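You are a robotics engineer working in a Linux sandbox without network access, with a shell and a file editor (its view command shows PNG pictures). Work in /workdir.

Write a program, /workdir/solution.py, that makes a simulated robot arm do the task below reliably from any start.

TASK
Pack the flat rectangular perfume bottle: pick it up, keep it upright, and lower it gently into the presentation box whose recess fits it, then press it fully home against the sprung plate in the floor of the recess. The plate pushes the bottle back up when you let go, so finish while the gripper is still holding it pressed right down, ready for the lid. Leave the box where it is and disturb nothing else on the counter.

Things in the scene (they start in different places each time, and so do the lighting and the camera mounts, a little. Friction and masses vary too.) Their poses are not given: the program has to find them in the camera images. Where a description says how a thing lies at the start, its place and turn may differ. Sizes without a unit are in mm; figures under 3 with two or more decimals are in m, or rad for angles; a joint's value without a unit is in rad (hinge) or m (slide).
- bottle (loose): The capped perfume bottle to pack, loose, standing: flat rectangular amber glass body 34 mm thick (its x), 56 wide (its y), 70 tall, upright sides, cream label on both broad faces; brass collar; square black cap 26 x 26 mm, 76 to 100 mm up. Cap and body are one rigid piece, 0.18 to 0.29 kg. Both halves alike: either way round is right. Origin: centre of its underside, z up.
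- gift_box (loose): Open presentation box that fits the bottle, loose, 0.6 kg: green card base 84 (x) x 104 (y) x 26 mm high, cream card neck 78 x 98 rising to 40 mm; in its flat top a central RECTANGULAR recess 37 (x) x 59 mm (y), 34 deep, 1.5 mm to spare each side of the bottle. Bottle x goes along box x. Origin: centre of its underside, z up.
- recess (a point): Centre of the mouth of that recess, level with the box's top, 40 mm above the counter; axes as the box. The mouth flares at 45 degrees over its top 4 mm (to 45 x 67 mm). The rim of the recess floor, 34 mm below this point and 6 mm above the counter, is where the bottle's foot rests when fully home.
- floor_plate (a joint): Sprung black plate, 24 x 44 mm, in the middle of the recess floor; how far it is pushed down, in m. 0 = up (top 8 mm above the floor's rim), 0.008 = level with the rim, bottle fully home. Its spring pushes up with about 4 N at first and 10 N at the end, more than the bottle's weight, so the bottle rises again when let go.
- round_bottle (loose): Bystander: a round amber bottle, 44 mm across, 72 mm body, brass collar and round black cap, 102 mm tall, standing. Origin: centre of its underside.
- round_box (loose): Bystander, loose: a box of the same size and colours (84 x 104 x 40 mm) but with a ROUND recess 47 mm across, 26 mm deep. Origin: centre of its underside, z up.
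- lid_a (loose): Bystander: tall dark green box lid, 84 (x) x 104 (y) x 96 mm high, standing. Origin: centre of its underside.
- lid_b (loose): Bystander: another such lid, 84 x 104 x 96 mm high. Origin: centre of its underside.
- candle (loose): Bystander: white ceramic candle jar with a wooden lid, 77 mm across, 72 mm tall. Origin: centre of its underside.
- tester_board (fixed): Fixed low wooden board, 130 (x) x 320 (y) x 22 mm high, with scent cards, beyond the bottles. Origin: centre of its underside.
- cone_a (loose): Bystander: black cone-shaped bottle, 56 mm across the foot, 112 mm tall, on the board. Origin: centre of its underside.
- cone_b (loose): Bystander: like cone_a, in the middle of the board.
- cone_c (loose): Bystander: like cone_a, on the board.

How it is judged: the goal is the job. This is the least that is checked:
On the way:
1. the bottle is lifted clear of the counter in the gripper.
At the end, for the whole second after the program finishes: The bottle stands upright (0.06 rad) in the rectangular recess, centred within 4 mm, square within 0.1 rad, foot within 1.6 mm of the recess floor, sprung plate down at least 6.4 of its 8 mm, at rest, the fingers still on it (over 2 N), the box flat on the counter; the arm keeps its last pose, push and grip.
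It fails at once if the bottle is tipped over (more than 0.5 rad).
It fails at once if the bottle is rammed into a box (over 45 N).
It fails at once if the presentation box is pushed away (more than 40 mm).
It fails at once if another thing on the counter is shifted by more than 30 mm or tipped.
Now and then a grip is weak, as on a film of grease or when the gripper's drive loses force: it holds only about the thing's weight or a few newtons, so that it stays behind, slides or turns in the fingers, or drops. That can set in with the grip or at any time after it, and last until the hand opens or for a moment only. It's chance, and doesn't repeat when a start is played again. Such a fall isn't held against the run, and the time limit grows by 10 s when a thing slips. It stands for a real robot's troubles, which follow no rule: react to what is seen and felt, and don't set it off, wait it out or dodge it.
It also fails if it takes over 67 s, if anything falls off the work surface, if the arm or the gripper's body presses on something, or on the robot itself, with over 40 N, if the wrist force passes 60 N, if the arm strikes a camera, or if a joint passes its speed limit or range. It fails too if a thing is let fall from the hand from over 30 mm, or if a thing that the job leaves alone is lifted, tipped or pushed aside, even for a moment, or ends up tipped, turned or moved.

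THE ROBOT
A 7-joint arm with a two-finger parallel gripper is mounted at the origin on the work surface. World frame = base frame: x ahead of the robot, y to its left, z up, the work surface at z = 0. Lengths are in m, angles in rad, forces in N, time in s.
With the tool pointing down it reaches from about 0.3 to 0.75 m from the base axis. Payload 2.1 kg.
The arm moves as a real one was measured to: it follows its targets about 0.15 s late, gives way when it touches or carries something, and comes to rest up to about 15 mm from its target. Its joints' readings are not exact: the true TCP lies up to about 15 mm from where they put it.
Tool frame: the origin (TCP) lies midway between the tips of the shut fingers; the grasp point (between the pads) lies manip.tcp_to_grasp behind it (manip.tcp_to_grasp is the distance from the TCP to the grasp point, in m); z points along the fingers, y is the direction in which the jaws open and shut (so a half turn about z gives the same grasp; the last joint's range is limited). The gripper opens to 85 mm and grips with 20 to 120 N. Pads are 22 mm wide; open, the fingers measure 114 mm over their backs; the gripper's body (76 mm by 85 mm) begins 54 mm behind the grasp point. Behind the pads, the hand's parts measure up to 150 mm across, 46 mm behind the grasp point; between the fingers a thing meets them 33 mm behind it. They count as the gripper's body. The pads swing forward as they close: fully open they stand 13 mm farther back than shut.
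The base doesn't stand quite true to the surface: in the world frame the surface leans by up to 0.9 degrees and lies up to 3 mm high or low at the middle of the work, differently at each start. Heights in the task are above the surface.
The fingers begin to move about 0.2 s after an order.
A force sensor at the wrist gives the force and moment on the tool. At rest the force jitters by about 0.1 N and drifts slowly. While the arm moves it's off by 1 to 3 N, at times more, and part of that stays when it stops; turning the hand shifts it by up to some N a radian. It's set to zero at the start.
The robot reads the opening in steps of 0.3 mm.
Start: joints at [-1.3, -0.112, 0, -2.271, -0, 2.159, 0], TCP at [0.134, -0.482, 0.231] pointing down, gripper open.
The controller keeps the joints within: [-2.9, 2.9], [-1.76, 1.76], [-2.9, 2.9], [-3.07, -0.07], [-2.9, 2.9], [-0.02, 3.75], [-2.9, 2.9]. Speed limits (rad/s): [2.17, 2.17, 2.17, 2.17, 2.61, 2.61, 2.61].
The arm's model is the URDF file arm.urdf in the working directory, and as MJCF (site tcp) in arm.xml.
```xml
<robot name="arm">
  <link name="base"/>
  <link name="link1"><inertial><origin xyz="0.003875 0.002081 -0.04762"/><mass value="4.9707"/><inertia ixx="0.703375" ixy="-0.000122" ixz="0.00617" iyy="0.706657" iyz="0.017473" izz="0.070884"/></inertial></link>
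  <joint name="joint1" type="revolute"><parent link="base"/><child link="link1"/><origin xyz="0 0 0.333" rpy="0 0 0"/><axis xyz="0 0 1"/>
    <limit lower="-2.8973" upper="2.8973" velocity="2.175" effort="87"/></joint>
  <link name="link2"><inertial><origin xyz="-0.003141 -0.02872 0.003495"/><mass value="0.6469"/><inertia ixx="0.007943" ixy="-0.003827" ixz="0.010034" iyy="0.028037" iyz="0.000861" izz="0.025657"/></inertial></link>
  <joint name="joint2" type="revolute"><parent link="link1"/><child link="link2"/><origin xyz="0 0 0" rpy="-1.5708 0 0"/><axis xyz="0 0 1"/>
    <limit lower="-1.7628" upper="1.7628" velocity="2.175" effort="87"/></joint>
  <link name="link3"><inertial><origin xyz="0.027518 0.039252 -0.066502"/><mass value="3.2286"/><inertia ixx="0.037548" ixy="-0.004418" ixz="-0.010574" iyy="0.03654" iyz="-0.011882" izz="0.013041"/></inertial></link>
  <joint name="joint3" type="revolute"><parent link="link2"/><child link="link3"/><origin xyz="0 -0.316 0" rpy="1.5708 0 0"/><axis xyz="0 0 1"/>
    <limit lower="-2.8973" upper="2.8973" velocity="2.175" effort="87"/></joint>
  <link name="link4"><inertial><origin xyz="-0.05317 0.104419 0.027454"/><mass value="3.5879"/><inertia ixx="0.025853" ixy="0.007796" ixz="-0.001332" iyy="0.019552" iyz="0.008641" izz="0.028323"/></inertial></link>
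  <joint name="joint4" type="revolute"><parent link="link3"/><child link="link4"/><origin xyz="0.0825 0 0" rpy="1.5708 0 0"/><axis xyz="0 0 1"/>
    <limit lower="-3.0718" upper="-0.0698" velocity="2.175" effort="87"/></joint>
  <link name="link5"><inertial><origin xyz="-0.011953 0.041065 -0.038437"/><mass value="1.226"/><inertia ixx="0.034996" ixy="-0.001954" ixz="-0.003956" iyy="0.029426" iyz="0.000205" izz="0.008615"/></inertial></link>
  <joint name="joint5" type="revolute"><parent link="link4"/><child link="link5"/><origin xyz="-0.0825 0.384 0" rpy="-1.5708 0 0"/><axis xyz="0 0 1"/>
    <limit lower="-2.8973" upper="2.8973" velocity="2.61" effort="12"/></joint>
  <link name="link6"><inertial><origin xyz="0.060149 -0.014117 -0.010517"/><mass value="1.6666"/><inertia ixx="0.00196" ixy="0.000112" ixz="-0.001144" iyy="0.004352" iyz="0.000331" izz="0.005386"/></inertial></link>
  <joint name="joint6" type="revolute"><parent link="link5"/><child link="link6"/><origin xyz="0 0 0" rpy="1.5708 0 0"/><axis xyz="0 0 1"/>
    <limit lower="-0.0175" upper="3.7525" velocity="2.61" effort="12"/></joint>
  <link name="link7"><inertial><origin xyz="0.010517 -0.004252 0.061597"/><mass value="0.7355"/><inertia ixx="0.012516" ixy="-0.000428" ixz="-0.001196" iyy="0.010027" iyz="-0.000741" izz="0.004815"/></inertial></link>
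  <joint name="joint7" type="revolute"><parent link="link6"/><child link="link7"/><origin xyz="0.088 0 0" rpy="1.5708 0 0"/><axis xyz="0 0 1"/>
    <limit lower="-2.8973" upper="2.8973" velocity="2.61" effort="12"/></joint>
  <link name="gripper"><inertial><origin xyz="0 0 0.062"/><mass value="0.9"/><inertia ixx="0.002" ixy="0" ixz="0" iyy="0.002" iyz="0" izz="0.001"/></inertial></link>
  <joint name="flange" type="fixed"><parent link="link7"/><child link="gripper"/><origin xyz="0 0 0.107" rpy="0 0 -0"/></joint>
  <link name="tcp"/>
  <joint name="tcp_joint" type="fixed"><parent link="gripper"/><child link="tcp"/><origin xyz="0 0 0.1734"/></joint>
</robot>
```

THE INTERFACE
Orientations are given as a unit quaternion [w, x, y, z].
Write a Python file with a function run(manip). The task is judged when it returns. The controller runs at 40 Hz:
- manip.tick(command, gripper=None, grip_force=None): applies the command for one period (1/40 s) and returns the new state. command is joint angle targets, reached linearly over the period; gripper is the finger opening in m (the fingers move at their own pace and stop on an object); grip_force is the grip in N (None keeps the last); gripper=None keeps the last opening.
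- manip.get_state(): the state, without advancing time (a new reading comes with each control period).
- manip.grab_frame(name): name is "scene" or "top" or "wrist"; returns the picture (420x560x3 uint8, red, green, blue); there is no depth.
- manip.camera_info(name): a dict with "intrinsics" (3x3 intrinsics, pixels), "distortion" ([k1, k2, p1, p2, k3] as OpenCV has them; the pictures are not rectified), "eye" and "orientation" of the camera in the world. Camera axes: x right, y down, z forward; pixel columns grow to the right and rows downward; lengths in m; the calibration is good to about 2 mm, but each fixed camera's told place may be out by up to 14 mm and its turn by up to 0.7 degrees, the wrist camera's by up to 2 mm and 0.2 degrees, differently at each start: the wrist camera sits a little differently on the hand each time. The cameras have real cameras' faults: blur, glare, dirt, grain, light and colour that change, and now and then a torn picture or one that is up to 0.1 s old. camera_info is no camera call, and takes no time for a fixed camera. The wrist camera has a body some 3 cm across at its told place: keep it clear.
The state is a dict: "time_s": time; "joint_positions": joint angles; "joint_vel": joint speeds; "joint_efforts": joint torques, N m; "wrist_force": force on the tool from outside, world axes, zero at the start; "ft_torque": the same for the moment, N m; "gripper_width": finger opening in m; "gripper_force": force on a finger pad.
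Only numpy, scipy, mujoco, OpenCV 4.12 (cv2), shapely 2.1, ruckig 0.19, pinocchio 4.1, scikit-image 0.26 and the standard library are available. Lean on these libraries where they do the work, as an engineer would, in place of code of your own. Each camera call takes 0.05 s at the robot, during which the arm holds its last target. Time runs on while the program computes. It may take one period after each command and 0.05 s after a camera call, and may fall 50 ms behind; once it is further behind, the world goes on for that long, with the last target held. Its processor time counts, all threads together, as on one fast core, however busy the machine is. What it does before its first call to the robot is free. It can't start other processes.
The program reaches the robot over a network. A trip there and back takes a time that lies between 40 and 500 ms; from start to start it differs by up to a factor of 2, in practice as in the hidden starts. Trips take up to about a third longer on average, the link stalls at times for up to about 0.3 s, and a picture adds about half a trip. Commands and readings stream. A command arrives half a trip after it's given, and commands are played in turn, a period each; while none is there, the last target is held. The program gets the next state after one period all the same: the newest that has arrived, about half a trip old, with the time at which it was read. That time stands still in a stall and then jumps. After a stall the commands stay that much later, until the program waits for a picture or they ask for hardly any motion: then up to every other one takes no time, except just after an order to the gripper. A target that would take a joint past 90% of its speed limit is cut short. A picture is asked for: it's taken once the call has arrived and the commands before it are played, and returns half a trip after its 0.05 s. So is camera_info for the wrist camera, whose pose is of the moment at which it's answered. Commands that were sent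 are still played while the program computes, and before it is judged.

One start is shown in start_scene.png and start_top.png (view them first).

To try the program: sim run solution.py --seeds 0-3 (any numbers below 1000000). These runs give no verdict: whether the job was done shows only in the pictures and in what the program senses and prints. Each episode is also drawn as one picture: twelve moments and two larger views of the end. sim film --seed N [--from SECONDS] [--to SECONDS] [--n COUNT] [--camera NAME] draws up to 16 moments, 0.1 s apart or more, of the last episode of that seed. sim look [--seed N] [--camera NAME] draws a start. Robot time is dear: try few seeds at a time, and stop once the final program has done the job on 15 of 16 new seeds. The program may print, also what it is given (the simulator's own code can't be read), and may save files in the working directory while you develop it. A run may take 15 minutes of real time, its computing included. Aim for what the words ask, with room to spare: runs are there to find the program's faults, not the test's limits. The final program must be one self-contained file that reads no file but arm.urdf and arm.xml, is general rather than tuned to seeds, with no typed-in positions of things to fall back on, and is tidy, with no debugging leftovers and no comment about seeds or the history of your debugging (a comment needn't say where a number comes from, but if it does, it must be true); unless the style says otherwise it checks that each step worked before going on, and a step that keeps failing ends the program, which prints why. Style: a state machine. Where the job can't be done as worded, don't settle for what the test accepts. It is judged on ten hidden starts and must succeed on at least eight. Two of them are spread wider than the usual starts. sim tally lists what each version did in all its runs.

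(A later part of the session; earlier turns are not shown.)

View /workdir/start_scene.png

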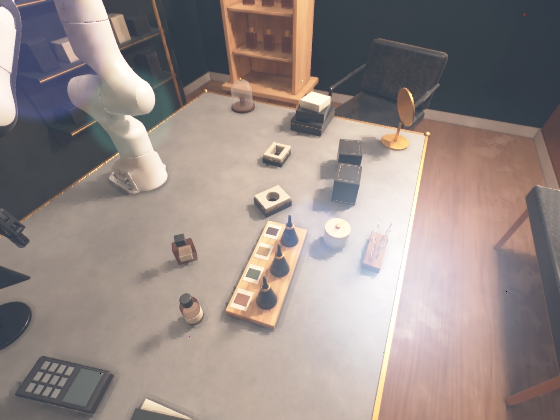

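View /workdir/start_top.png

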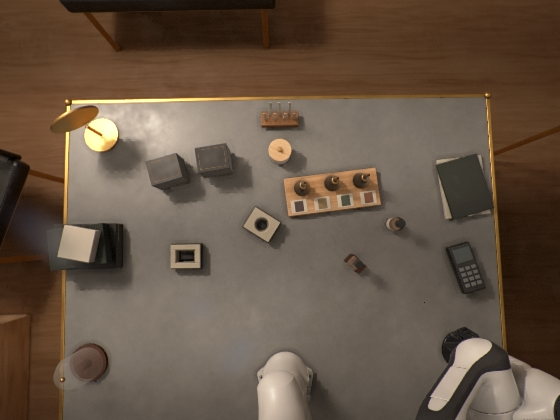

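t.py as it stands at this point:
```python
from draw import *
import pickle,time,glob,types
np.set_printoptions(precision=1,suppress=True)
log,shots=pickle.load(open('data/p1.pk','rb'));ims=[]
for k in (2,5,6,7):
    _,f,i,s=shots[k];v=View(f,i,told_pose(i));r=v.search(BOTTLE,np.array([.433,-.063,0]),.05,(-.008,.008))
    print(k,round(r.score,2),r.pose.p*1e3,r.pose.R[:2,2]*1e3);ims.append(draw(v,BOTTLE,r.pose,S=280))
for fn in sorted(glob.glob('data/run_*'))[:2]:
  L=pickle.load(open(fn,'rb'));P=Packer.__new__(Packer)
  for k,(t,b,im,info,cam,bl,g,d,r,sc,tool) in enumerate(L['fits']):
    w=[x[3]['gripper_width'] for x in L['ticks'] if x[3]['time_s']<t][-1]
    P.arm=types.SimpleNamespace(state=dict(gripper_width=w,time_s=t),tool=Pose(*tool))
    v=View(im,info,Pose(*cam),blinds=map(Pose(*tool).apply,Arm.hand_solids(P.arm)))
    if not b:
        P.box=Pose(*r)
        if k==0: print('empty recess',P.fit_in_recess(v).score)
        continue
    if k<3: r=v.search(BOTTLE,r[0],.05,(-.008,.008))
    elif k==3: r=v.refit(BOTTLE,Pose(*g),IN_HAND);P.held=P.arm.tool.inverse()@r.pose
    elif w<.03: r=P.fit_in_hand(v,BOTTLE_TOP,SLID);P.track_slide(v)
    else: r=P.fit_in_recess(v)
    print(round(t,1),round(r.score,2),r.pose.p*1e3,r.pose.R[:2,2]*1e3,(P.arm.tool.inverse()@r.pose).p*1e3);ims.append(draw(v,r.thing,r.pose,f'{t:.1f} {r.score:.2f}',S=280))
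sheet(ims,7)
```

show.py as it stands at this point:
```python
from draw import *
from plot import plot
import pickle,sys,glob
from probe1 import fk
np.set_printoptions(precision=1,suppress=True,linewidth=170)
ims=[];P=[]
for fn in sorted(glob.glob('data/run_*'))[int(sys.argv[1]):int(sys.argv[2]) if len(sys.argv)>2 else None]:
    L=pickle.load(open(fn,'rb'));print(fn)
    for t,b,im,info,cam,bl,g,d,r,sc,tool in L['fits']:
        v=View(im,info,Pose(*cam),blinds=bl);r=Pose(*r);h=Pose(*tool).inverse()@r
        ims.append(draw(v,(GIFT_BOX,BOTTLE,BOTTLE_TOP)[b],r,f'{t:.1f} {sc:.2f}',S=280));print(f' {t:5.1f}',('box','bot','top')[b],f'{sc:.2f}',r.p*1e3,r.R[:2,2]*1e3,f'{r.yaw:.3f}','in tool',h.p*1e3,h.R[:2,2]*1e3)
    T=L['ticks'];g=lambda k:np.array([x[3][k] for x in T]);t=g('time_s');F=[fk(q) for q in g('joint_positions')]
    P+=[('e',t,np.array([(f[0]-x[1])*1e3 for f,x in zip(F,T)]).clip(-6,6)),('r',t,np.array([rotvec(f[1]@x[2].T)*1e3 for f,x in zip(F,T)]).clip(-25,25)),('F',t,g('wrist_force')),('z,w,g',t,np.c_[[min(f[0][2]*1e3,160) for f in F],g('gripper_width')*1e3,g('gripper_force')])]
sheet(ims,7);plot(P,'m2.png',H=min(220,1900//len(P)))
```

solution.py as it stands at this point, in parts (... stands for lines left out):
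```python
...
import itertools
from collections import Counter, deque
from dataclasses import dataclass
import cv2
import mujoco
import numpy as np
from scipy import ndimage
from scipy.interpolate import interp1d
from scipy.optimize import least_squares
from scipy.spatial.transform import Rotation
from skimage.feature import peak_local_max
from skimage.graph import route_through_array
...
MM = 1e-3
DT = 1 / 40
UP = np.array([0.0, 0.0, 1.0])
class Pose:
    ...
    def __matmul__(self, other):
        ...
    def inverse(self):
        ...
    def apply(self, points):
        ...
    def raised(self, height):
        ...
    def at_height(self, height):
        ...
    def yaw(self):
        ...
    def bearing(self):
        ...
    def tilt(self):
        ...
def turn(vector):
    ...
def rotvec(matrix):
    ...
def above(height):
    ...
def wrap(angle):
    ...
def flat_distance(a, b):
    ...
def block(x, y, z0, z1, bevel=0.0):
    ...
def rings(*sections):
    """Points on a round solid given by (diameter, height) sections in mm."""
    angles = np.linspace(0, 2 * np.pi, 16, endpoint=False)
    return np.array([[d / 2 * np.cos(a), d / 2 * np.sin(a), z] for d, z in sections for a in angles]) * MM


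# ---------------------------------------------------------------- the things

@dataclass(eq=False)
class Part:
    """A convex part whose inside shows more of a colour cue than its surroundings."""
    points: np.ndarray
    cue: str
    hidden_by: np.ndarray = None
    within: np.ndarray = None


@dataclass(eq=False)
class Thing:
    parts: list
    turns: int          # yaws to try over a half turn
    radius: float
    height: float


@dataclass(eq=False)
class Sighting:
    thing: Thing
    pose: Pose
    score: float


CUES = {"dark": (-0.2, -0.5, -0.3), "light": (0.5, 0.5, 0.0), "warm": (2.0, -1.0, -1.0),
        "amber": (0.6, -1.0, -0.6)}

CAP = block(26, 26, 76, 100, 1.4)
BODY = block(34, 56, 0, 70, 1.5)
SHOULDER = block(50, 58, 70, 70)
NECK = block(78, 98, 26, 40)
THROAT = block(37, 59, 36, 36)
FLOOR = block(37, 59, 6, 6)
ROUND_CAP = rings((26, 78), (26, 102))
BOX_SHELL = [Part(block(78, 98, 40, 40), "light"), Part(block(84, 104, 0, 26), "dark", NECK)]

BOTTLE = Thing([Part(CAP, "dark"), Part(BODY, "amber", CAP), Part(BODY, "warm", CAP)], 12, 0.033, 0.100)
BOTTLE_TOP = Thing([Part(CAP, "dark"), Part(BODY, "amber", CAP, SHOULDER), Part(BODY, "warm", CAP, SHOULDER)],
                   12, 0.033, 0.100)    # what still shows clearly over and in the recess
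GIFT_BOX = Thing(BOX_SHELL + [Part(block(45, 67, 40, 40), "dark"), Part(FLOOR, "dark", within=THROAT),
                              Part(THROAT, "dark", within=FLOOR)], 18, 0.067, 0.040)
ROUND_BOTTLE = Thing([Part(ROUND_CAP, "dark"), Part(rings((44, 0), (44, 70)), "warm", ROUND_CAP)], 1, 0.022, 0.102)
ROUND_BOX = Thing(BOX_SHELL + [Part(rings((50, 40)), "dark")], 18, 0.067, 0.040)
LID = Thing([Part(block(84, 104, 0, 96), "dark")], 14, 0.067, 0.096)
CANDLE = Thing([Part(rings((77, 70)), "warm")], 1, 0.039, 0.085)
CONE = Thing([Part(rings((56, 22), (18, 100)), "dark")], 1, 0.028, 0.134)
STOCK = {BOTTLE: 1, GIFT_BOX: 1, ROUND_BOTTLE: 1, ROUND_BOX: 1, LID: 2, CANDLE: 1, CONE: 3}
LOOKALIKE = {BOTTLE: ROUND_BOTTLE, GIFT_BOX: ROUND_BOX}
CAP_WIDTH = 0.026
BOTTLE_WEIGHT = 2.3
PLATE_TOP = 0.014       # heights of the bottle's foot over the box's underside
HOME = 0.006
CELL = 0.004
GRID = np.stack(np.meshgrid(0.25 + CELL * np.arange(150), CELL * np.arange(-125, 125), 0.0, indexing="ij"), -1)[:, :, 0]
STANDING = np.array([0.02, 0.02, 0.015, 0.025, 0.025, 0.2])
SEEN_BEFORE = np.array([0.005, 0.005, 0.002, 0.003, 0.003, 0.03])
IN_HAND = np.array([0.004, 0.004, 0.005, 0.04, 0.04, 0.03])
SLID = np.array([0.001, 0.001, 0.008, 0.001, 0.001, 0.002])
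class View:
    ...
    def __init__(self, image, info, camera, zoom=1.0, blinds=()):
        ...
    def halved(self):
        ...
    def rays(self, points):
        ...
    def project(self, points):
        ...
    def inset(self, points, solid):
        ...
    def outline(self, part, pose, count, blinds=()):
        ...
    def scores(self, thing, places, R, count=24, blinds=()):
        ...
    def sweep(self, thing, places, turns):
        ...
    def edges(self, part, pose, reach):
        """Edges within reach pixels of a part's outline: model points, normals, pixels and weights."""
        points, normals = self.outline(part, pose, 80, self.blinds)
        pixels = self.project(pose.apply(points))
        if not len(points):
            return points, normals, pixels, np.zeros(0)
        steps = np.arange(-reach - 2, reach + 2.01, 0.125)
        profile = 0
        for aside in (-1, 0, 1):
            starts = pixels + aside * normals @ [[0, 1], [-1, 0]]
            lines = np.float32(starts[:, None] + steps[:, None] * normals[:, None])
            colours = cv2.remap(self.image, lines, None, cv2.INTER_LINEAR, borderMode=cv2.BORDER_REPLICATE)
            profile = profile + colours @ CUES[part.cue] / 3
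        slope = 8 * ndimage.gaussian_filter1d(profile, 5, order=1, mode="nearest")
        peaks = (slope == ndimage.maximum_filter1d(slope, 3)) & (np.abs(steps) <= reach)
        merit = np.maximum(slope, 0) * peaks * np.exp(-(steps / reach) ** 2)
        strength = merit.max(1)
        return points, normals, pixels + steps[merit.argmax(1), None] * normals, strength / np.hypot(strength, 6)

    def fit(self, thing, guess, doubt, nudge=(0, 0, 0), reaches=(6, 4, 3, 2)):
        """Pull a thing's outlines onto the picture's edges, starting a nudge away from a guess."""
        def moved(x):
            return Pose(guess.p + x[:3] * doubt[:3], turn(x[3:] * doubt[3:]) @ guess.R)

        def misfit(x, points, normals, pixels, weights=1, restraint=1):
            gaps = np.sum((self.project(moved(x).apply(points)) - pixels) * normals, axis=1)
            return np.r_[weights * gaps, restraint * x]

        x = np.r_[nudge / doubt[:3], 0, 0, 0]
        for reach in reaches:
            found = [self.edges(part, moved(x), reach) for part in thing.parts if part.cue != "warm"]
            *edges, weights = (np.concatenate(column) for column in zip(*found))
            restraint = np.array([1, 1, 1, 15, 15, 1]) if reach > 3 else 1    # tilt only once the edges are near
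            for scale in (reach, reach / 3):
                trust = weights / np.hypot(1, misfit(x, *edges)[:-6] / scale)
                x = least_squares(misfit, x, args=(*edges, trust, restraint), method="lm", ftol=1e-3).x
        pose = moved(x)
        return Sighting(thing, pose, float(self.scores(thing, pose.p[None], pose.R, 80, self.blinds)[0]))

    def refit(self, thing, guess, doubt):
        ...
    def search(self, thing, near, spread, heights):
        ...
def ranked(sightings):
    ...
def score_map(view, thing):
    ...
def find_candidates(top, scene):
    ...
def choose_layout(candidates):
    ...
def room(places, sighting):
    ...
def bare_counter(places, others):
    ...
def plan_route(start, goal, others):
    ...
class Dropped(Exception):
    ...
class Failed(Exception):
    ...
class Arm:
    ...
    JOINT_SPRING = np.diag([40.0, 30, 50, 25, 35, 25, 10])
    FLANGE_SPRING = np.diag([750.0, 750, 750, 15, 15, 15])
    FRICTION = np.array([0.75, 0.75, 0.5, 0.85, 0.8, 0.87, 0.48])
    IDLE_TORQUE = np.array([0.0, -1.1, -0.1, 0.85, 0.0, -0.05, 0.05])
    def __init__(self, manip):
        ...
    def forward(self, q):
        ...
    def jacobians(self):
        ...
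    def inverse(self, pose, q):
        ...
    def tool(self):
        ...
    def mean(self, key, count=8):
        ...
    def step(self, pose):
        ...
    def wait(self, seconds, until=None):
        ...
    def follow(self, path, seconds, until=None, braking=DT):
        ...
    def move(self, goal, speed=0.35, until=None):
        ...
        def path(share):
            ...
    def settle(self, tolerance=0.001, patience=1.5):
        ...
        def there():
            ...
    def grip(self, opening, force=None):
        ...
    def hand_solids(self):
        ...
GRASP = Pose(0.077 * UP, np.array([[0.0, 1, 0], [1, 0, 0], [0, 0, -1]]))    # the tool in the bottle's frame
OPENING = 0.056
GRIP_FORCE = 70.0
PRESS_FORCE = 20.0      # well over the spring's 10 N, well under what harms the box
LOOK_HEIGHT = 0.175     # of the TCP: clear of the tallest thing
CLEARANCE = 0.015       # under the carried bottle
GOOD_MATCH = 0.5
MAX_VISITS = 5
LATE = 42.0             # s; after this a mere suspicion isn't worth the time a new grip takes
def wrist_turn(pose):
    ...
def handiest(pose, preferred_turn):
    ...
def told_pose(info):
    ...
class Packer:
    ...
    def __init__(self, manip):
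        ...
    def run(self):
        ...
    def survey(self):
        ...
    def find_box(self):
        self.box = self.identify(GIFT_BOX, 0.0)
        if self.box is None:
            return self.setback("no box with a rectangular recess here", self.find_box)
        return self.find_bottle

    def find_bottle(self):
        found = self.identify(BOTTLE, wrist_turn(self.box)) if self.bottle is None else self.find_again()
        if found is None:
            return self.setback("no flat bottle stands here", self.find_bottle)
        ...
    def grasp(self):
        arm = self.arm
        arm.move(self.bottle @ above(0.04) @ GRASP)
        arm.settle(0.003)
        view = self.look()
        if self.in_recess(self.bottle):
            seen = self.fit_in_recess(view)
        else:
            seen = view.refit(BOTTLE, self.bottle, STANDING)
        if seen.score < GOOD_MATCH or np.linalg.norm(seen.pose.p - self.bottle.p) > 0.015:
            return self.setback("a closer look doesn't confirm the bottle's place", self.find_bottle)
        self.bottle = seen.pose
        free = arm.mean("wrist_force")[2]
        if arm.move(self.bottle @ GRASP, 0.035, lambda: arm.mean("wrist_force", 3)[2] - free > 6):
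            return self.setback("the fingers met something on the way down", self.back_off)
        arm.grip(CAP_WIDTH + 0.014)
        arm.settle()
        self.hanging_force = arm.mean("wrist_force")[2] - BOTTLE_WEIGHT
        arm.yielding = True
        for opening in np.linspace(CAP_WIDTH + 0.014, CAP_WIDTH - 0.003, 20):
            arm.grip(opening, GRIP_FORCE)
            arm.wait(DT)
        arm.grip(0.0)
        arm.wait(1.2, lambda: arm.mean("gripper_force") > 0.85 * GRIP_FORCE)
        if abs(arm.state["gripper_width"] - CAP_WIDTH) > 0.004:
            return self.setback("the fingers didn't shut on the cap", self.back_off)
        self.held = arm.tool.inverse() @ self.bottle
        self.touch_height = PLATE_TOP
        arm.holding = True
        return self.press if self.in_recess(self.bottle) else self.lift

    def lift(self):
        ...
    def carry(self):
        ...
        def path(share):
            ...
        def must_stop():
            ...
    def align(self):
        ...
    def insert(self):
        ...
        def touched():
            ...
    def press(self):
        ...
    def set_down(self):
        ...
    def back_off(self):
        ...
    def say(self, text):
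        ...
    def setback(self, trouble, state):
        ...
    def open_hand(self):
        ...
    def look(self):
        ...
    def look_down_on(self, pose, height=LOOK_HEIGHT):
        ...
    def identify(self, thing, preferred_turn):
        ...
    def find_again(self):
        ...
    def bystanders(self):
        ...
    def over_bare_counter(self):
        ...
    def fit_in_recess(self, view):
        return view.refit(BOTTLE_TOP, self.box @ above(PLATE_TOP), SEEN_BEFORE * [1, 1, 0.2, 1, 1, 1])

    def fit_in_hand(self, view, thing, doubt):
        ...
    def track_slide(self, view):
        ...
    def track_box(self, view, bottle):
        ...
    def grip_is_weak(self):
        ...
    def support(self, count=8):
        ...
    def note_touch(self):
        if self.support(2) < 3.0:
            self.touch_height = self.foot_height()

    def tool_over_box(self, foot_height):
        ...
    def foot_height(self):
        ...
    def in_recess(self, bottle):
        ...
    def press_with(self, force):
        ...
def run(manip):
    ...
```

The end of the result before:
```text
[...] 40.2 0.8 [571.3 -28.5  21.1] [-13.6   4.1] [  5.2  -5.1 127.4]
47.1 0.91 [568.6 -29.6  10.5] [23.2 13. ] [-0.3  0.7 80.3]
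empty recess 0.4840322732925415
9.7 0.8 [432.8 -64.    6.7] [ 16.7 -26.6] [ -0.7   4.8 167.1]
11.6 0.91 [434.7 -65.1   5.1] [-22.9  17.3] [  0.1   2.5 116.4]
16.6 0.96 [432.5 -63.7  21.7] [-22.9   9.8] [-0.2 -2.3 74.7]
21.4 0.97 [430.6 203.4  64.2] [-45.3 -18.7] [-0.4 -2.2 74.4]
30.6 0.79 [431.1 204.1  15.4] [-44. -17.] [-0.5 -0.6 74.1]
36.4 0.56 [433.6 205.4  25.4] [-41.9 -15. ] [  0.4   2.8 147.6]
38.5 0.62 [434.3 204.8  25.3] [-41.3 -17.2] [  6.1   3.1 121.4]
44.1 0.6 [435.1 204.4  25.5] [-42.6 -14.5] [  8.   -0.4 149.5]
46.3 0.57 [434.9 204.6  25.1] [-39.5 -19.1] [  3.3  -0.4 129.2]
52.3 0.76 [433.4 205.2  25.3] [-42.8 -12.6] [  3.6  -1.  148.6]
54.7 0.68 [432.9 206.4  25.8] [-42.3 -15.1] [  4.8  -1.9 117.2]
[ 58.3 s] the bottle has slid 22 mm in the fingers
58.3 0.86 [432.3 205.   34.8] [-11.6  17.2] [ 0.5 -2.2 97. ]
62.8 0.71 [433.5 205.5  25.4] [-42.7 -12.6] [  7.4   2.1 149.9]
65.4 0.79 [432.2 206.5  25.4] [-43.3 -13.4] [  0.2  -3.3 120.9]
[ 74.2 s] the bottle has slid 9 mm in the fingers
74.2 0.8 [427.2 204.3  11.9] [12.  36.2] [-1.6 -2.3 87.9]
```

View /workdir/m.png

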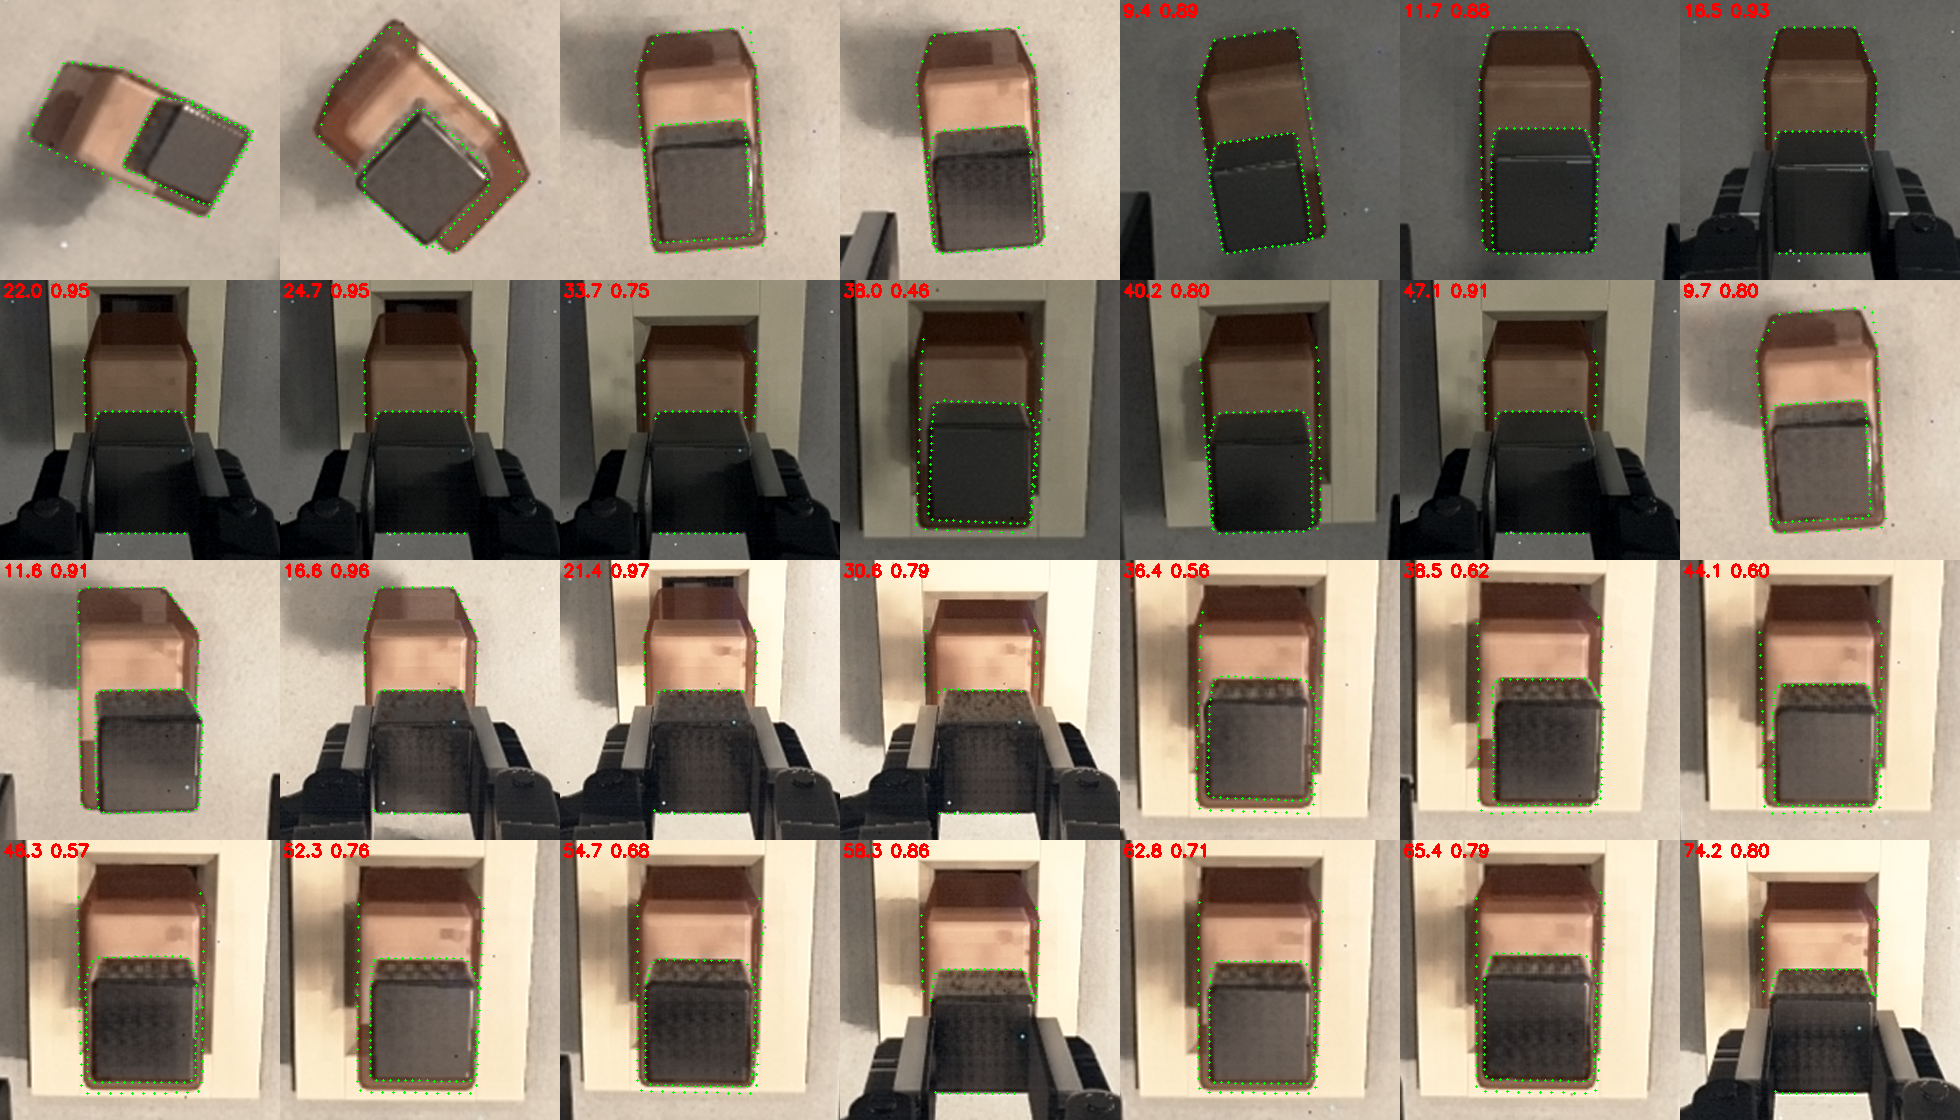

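```bash
cd /workdir; cat > ed.py <<'E'
s=open('solution.py').read()
def rep(a,b):
    global s
    assert s.count(a)==1,a
    s=s.replace(a,b)
def span(a,b,new):
    global s
    i=s.index(a);j=s.index(b,i);s=s[:i]+new+s[j:]
def save(): open('solution.py','w').write(s)
E
python3 - <<'E'
from ed import *
rep('''for part in thing.parts if part.cue != "warm"]''','''for part in thing.parts]''')
rep('''        return points, normals, pixels + steps[merit.argmax(1), None] * normals, strength / np.hypot(strength, 6)''','''        weights = part.weight * strength / np.hypot(strength, 6)
        return points, normals, pixels + steps[merit.argmax(1), None] * normals, weights''')
rep("    within: np.ndarray = None\n","    within: np.ndarray = None\n    weight: float = 1.0     # lower where glints or soft colour edges mislead\n")
span("BOTTLE = Thing([","GIFT_BOX = Thing(",'''

def bottle_parts(within=None):
    return [Part(CAP, "dark", weight=0.5), Part(BODY, "amber", CAP, within), Part(BODY, "warm", CAP, within, 0.7)]


BOTTLE = Thing(bottle_parts(), 12, 0.033, 0.100)
BOTTLE_TOP = Thing(bottle_parts(SHOULDER), 12, 0.033, 0.100)    # what shows clearly over and in the recess
''')
rep('''NECK)]



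def''','''NECK)]


def''')
rep("SEEN_BEFORE * [1, 1, 0.2, 1, 1, 1]","ON_THE_PLATE")
rep("IN_HAND = ","ON_THE_PLATE = np.array([0.002, 0.002, 0.001, 0.02, 0.02, 0.03])\nIN_HAND = ")
span("        if self.in_recess(self.bottle):\n            seen","        self.bottle = seen.pose\n        free",'''        packed = self.in_recess(self.bottle)
        seen = self.fit_in_recess(view) if packed else view.refit(BOTTLE, self.bottle, STANDING)
        if not packed and (seen.score < GOOD_MATCH or np.linalg.norm(seen.pose.p - self.bottle.p) > 0.015):
            return self.setback("a closer look doesn't confirm the bottle's place", self.find_bottle)
''')
rep("self.press if self.in_recess(self.bottle) else","self.press if packed else")
rep("self.touch_height = PLATE_TOP","self.touch_height = self.foot_height()")
save()
E
OMP_NUM_THREADS=1 python3 t.py
```

```text
2 0.79 [435.9 -73.6   1.3] [-9.  21.8]
5 0.76 [440.4 -70.3   0.1] [-30.6  35.6]
6 0.79 [435.2 -66.1   5.7] [-21.3   8.2]
7 0.9 [434.6 -64.7   6. ] [-20.8   7.7]
empty recess 0.30188703536987305
9.4 0.89 [ 425.  -288.2    4.1] [ 2.8 16. ] [ 33.   12.2 170.4]
11.7 0.83 [ 424.  -286.2    6.5] [-0.2 25.5] [ -3.7  -0.4 113.1]
16.5 0.94 [ 423.2 -286.5   19.1] [ 4.3 29.1] [-0.8  0.5 78.6]
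22.0 0.93 [569.8 -27.6  59. ] [-20.    4.8] [-0.4  0.5 80.9]
24.7 0.93 [569.2 -30.   60.1] [-16.   25.2] [-0.3  0.5 81. ]
33.7 0.8 [565.2 -29.1  11.9] [ 6.7 28.9] [-1.3 -0.2 79.1]
38.0 0.53 [569.1 -28.9  22.2] [-2.6  5.1] [ -5.4  -3.8 152.4]
40.2 0.82 [570.6 -27.8  20.9] [-3.9 -4.8] [  4.9  -6.2 127.5]
47.1 0.91 [568.3 -29.9  11.3] [22.7 13.5] [-0.7  0.8 79.5]
empty recess 0.4640063941478729
9.7 0.81 [435.3 -65.9   5.8] [-19.2   5.5] [ -0.3   8.  167.9]
11.6 0.91 [434.7 -65.2   5.3] [-23.3  16.2] [  0.1   2.5 116.2]
16.6 0.96 [432.5 -63.7  21.5] [-23.1  11.4] [-0.2 -2.3 74.8]
21.4 0.95 [430.6 203.4  64.1] [-45.2 -17.1] [-0.4 -2.2 74.5]
30.6 0.78 [431.2 204.1  15.2] [-43.9 -15.3] [-0.5 -0.5 74.4]
36.4 0.67 [432.9 203.1  24.7] [-24.5   1.4] [ -1.6   4.1 148.3]
38.5 0.75 [431.2 202.7  24.4] [-5.1  7.5] [  2.5   2.8 122.5]
44.1 0.63 [431.  203.3  26. ] [-5.1  1.9] [  4.1  -2.  149. ]
46.3 0.68 [432.5 204.1  25.2] [-15.9 -10.7] [  1.1  -1.5 129.2]
52.3 0.75 [432.2 203.8  25. ] [-28.5   4. ] [  1.8  -0.7 148.8]
54.7 0.83 [430.  203.7  25.7] [-10.8  15.5] [  0.8  -1.6 117.4]
[ 58.3 s] the bottle has slid 20 mm in the fingers
58.3 0.79 [431.4 204.1  37.4] [-11.6  18.8] [-0.7 -2.  94.4]
62.8 0.75 [432.3 203.9  25.6] [-29.6   4.8] [  5.5   2.6 149.7]
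65.4 0.79 [431.  204.4  25.7] [-33.1   8.5] [ -2.   -2.5 120.6]
[ 74.2 s] the bottle has slid 8 mm in the fingers
74.2 0.79 [426.9 203.9  12.8] [12.  37.8] [-2.1 -2.1 87. ]
```

```bash
cd /workdir; python3 - <<'E'
from ed import *
rep('''here", self.find_box)
''','''here", self.find_box)
        # From straight overhead the recess shows its floor all round, which gives the box's tilt best.
        view = self.look_down_on(self.box @ Pose(GRASP.R @ -self.mount.p * 0.85, np.eye(3)))
        seen = view.refit(GIFT_BOX, self.box, STANDING)
        if seen.score > GOOD_MATCH and flat_distance(seen.pose.p, self.box.p) < 0.01:
            self.box = seen.pose
''')
rep('"dark", NECK)]','"dark", NECK, weight=0.3)]')
save()
E
cat solution.py wrap.txt > dev.py; sim run dev.py --seeds 2-4; python3 show.py -3
```

View /workdir/m.png

View /workdir/m2.png

```text
seed 2: ran (42.36 s, 5.26 s of it while the program computed)
  peaks (forces smoothed over 0.04 s; joint_speed as a share of its limit): {'wrist_N': 17.81, 'joint_speed': 0.55}
  printed:
    data/run_1799215167_32865.pk
    [  7.1 s] match 0.65 (its round twin 0.25) at [0.546 0.371 0.01 ]
    [ 14.4 s] match 0.75 (its round twin 0.34) at [ 0.387 -0.311  0.   ]
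    [ 23.3 s] lifted, weight 2.6 N
    [ 23.3 s] carrying 0.73 m at 63 mm
    [ 32.6 s] over the recess: off by 1.6, 1.4 mm, -0.001 rad
    [ 40.7 s] pressing with 20.5 N: plate travel 8.3 mm, 0.3 mm of it in the last push; foot -1.6 mm over the floor, off centre by 2.6 mm, tilt 0.001 rad, grip 72 N
    [ 40.7 s] done: the bottle is held pressed home
seed 3: ran (34.54 s, 4.97 s of it while the program computed)
  peaks (forces smoothed over 0.04 s; joint_speed as a share of its limit): {'wrist_N': 17.57, 'joint_speed': 0.48}
  printed:
    data/run_1799215167_32827.pk
    [  6.2 s] match 0.74 (its round twin 0.57) at [ 0.529 -0.004  0.004]
    [ 11.8 s] match 0.80 (its round twin 0.56) at [ 0.426 -0.182 -0.001]
    [ 19.8 s] lifted, weight 2.6 N
    [ 19.8 s] carrying 0.21 m at 58 mm
    [ 24.8 s] over the recess: off by 0.7, 0.0 mm, -0.003 rad
    [ 33.0 s] pressing with 19.8 N: plate travel 8.3 mm, 0.2 mm of it in the last push; foot -1.2 mm over the floor, off centre by 2.5 mm, tilt 0.001 rad, grip 71 N
    [ 33.0 s] done: the bottle is held pressed home
seed 4: ran (38.22 s, 5.31 s of it while the program computed)
  peaks (forces smoothed over 0.04 s; joint_speed as a share of its limit): {'wrist_N': 20.0, 'joint_speed': 0.67}
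  printed:
    data/run_1799215167_32819.pk
    [  7.0 s] match 0.76 (its round twin 0.46) at [0.414 0.252 0.008]
    [ 13.2 s] match 0.88 (its round twin 0.55) at [ 0.529 -0.422  0.006]
    [ 19.9 s] lifted, weight 2.0 N
    [ 19.9 s] carrying 0.73 m at 61 mm
    [ 28.7 s] over the recess: off by 2.0, 1.4 mm, -0.002 rad
    [ 36.7 s] pressing with 21.6 N: plate travel 8.5 mm, 0.2 mm of it in the last push; foot -2.2 mm over the floor, off centre by 2.6 mm, tilt 0.003 rad, grip 71 N
    [ 36.7 s] done: the bottle is held pressed home
seed 2 drawn, picture: /workdir/pics/film_8_2.png
seed 3 drawn, picture: /workdir/pics/film_8_3.png
seed 4 drawn, picture: /workdir/pics/film_8_4.png
3 run
data/run_1799215167_32819.pk
   7.0 box 0.76 [413.8 251.9   8.1] [-20.2   0.5] 1.407 in tool [ 15.5  -2.8 166.6] [-21.    4.2]
  10.1 box 0.65 [414.  250.2   6. ] [-18.7   2.8] -1.734 in tool [-63.4   5.1 169.1] [-17.4  -0.5]
  13.2 bot 0.88 [ 528.7 -421.9    5.5] [ 8.8 26.7] 0.705 in tool [ 26.6  -0.4 170.4] [-11.5 -26.5]
  15.5 bot 0.87 [ 528.3 -420.     8.3] [ 0.8 33.4] -2.432 in tool [ -3.   -0.4 113.2] [-12.9   0.4]
  19.9 bot 0.95 [ 528.7 -418.8   18.6] [ 0.9 30.7] -2.433 in tool [-1.5 -1.1 78.4] [4.7 1.7]
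  28.7 top 0.94 [412.5 250.3  56.6] [-18.7   2.9] -1.734 in tool [-1.6 -1.1 78. ] [4.6 1.7]
  28.7 box 0.76 [412.6 252.4   7.6] [-18.8   2.7] -1.732 in tool [ -3.   -3.2 127. ] [4.6 2. ]
  36.7 top 0.94 [410.1 251.2  11.8] [-16.1   3.6] -1.731 in tool [-1.6 -1.2 77.9] [4.6 1.7]
data/run_1799215167_32827.pk
   6.2 box 0.74 [528.5  -3.7   4. ] [-44.    9.4] 2.303 in tool [  9.2   6.6 171.4] [-29.4 -37.1]
   9.2 box 0.73 [528.   -2.8   2.8] [-41.4   1.3] -0.840 in tool [-65.1  -3.1 170.7] [-29.4 -28.7]
  11.8 bot 0.80 [ 426.4 -181.7   -1.2] [-28.6  21.4] 0.783 in tool [  8.4 -10.9 177.5] [-40.    5.3]
  13.9 bot 0.89 [ 426.3 -178.9   -0.7] [-32.7  13.7] -2.350 in tool [ -3.2  -1.3 116.3] [0.9 8.1]
  19.8 bot 0.95 [ 426.2 -177.2    9.6] [-25.3   9.5] -2.349 in tool [-1.7 -0.8 76.9] [ 6.2 -2.1]
  24.8 top 0.96 [525.9  -2.3  52.4] [-40.4   0.9] -0.840 in tool [-1.7 -0.9 76.8] [ 6.2 -2.1]
  24.8 box 0.63 [527.5  -2.    3.3] [-41.4   1.5] -0.838 in tool [ -2.   -1.4 126. ] [ 5.8 -3.3]
  33.0 top 0.94 [524.4  -1.6   8.5] [-40.1   1.5] -0.839 in tool [-2.1 -1.  76.3] [ 6.1 -2.1]
data/run_1799215167_32865.pk
   7.1 box 0.65 [545.7 371.2   9.8] [-32.6 -11.7] 2.027 in tool [ -2.8   4.3 165.1] [-33.4  -7.4]
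  10.2 box 0.61 [545.7 370.8   8.3] [-31.8  -9.2] -1.116 in tool [-65.9   3.1 166.8] [-33.3  -6.8]
  14.4 bot 0.75 [ 386.8 -310.8   -0.1] [-22.4  12.8] 2.718 in tool [ 13.3  -5.  174.9] [ 3.4 27.4]
  17.2 bot 0.56 [ 386.2 -308.7    0.2] [-12.1  10.1] 2.721 in tool [ -1.9   2.5 116.7] [ -0.2 -12.6]
  23.3 bot 0.67 [ 388.8 -308.9    9.2] [-14.1   4. ] 2.718 in tool [-1.  -1.3 78.7] [5.3 1.3]
  32.6 top 0.56 [545.2 370.4  57.1] [-34.5  -7.3] -1.115 in tool [-1.1 -1.4 78.9] [5.3 1.3]
  32.6 box 0.53 [544.9 371.7   9.7] [-31.8  -9.4] -1.113 in tool [ -2.7  -3.1 126.3] [6.8 4.5]
  40.7 top 0.48 [542.6 370.2  14. ] [-32.4  -9.7] -1.116 in tool [-1.1 -1.5 78.7] [5.3 1.3]
```

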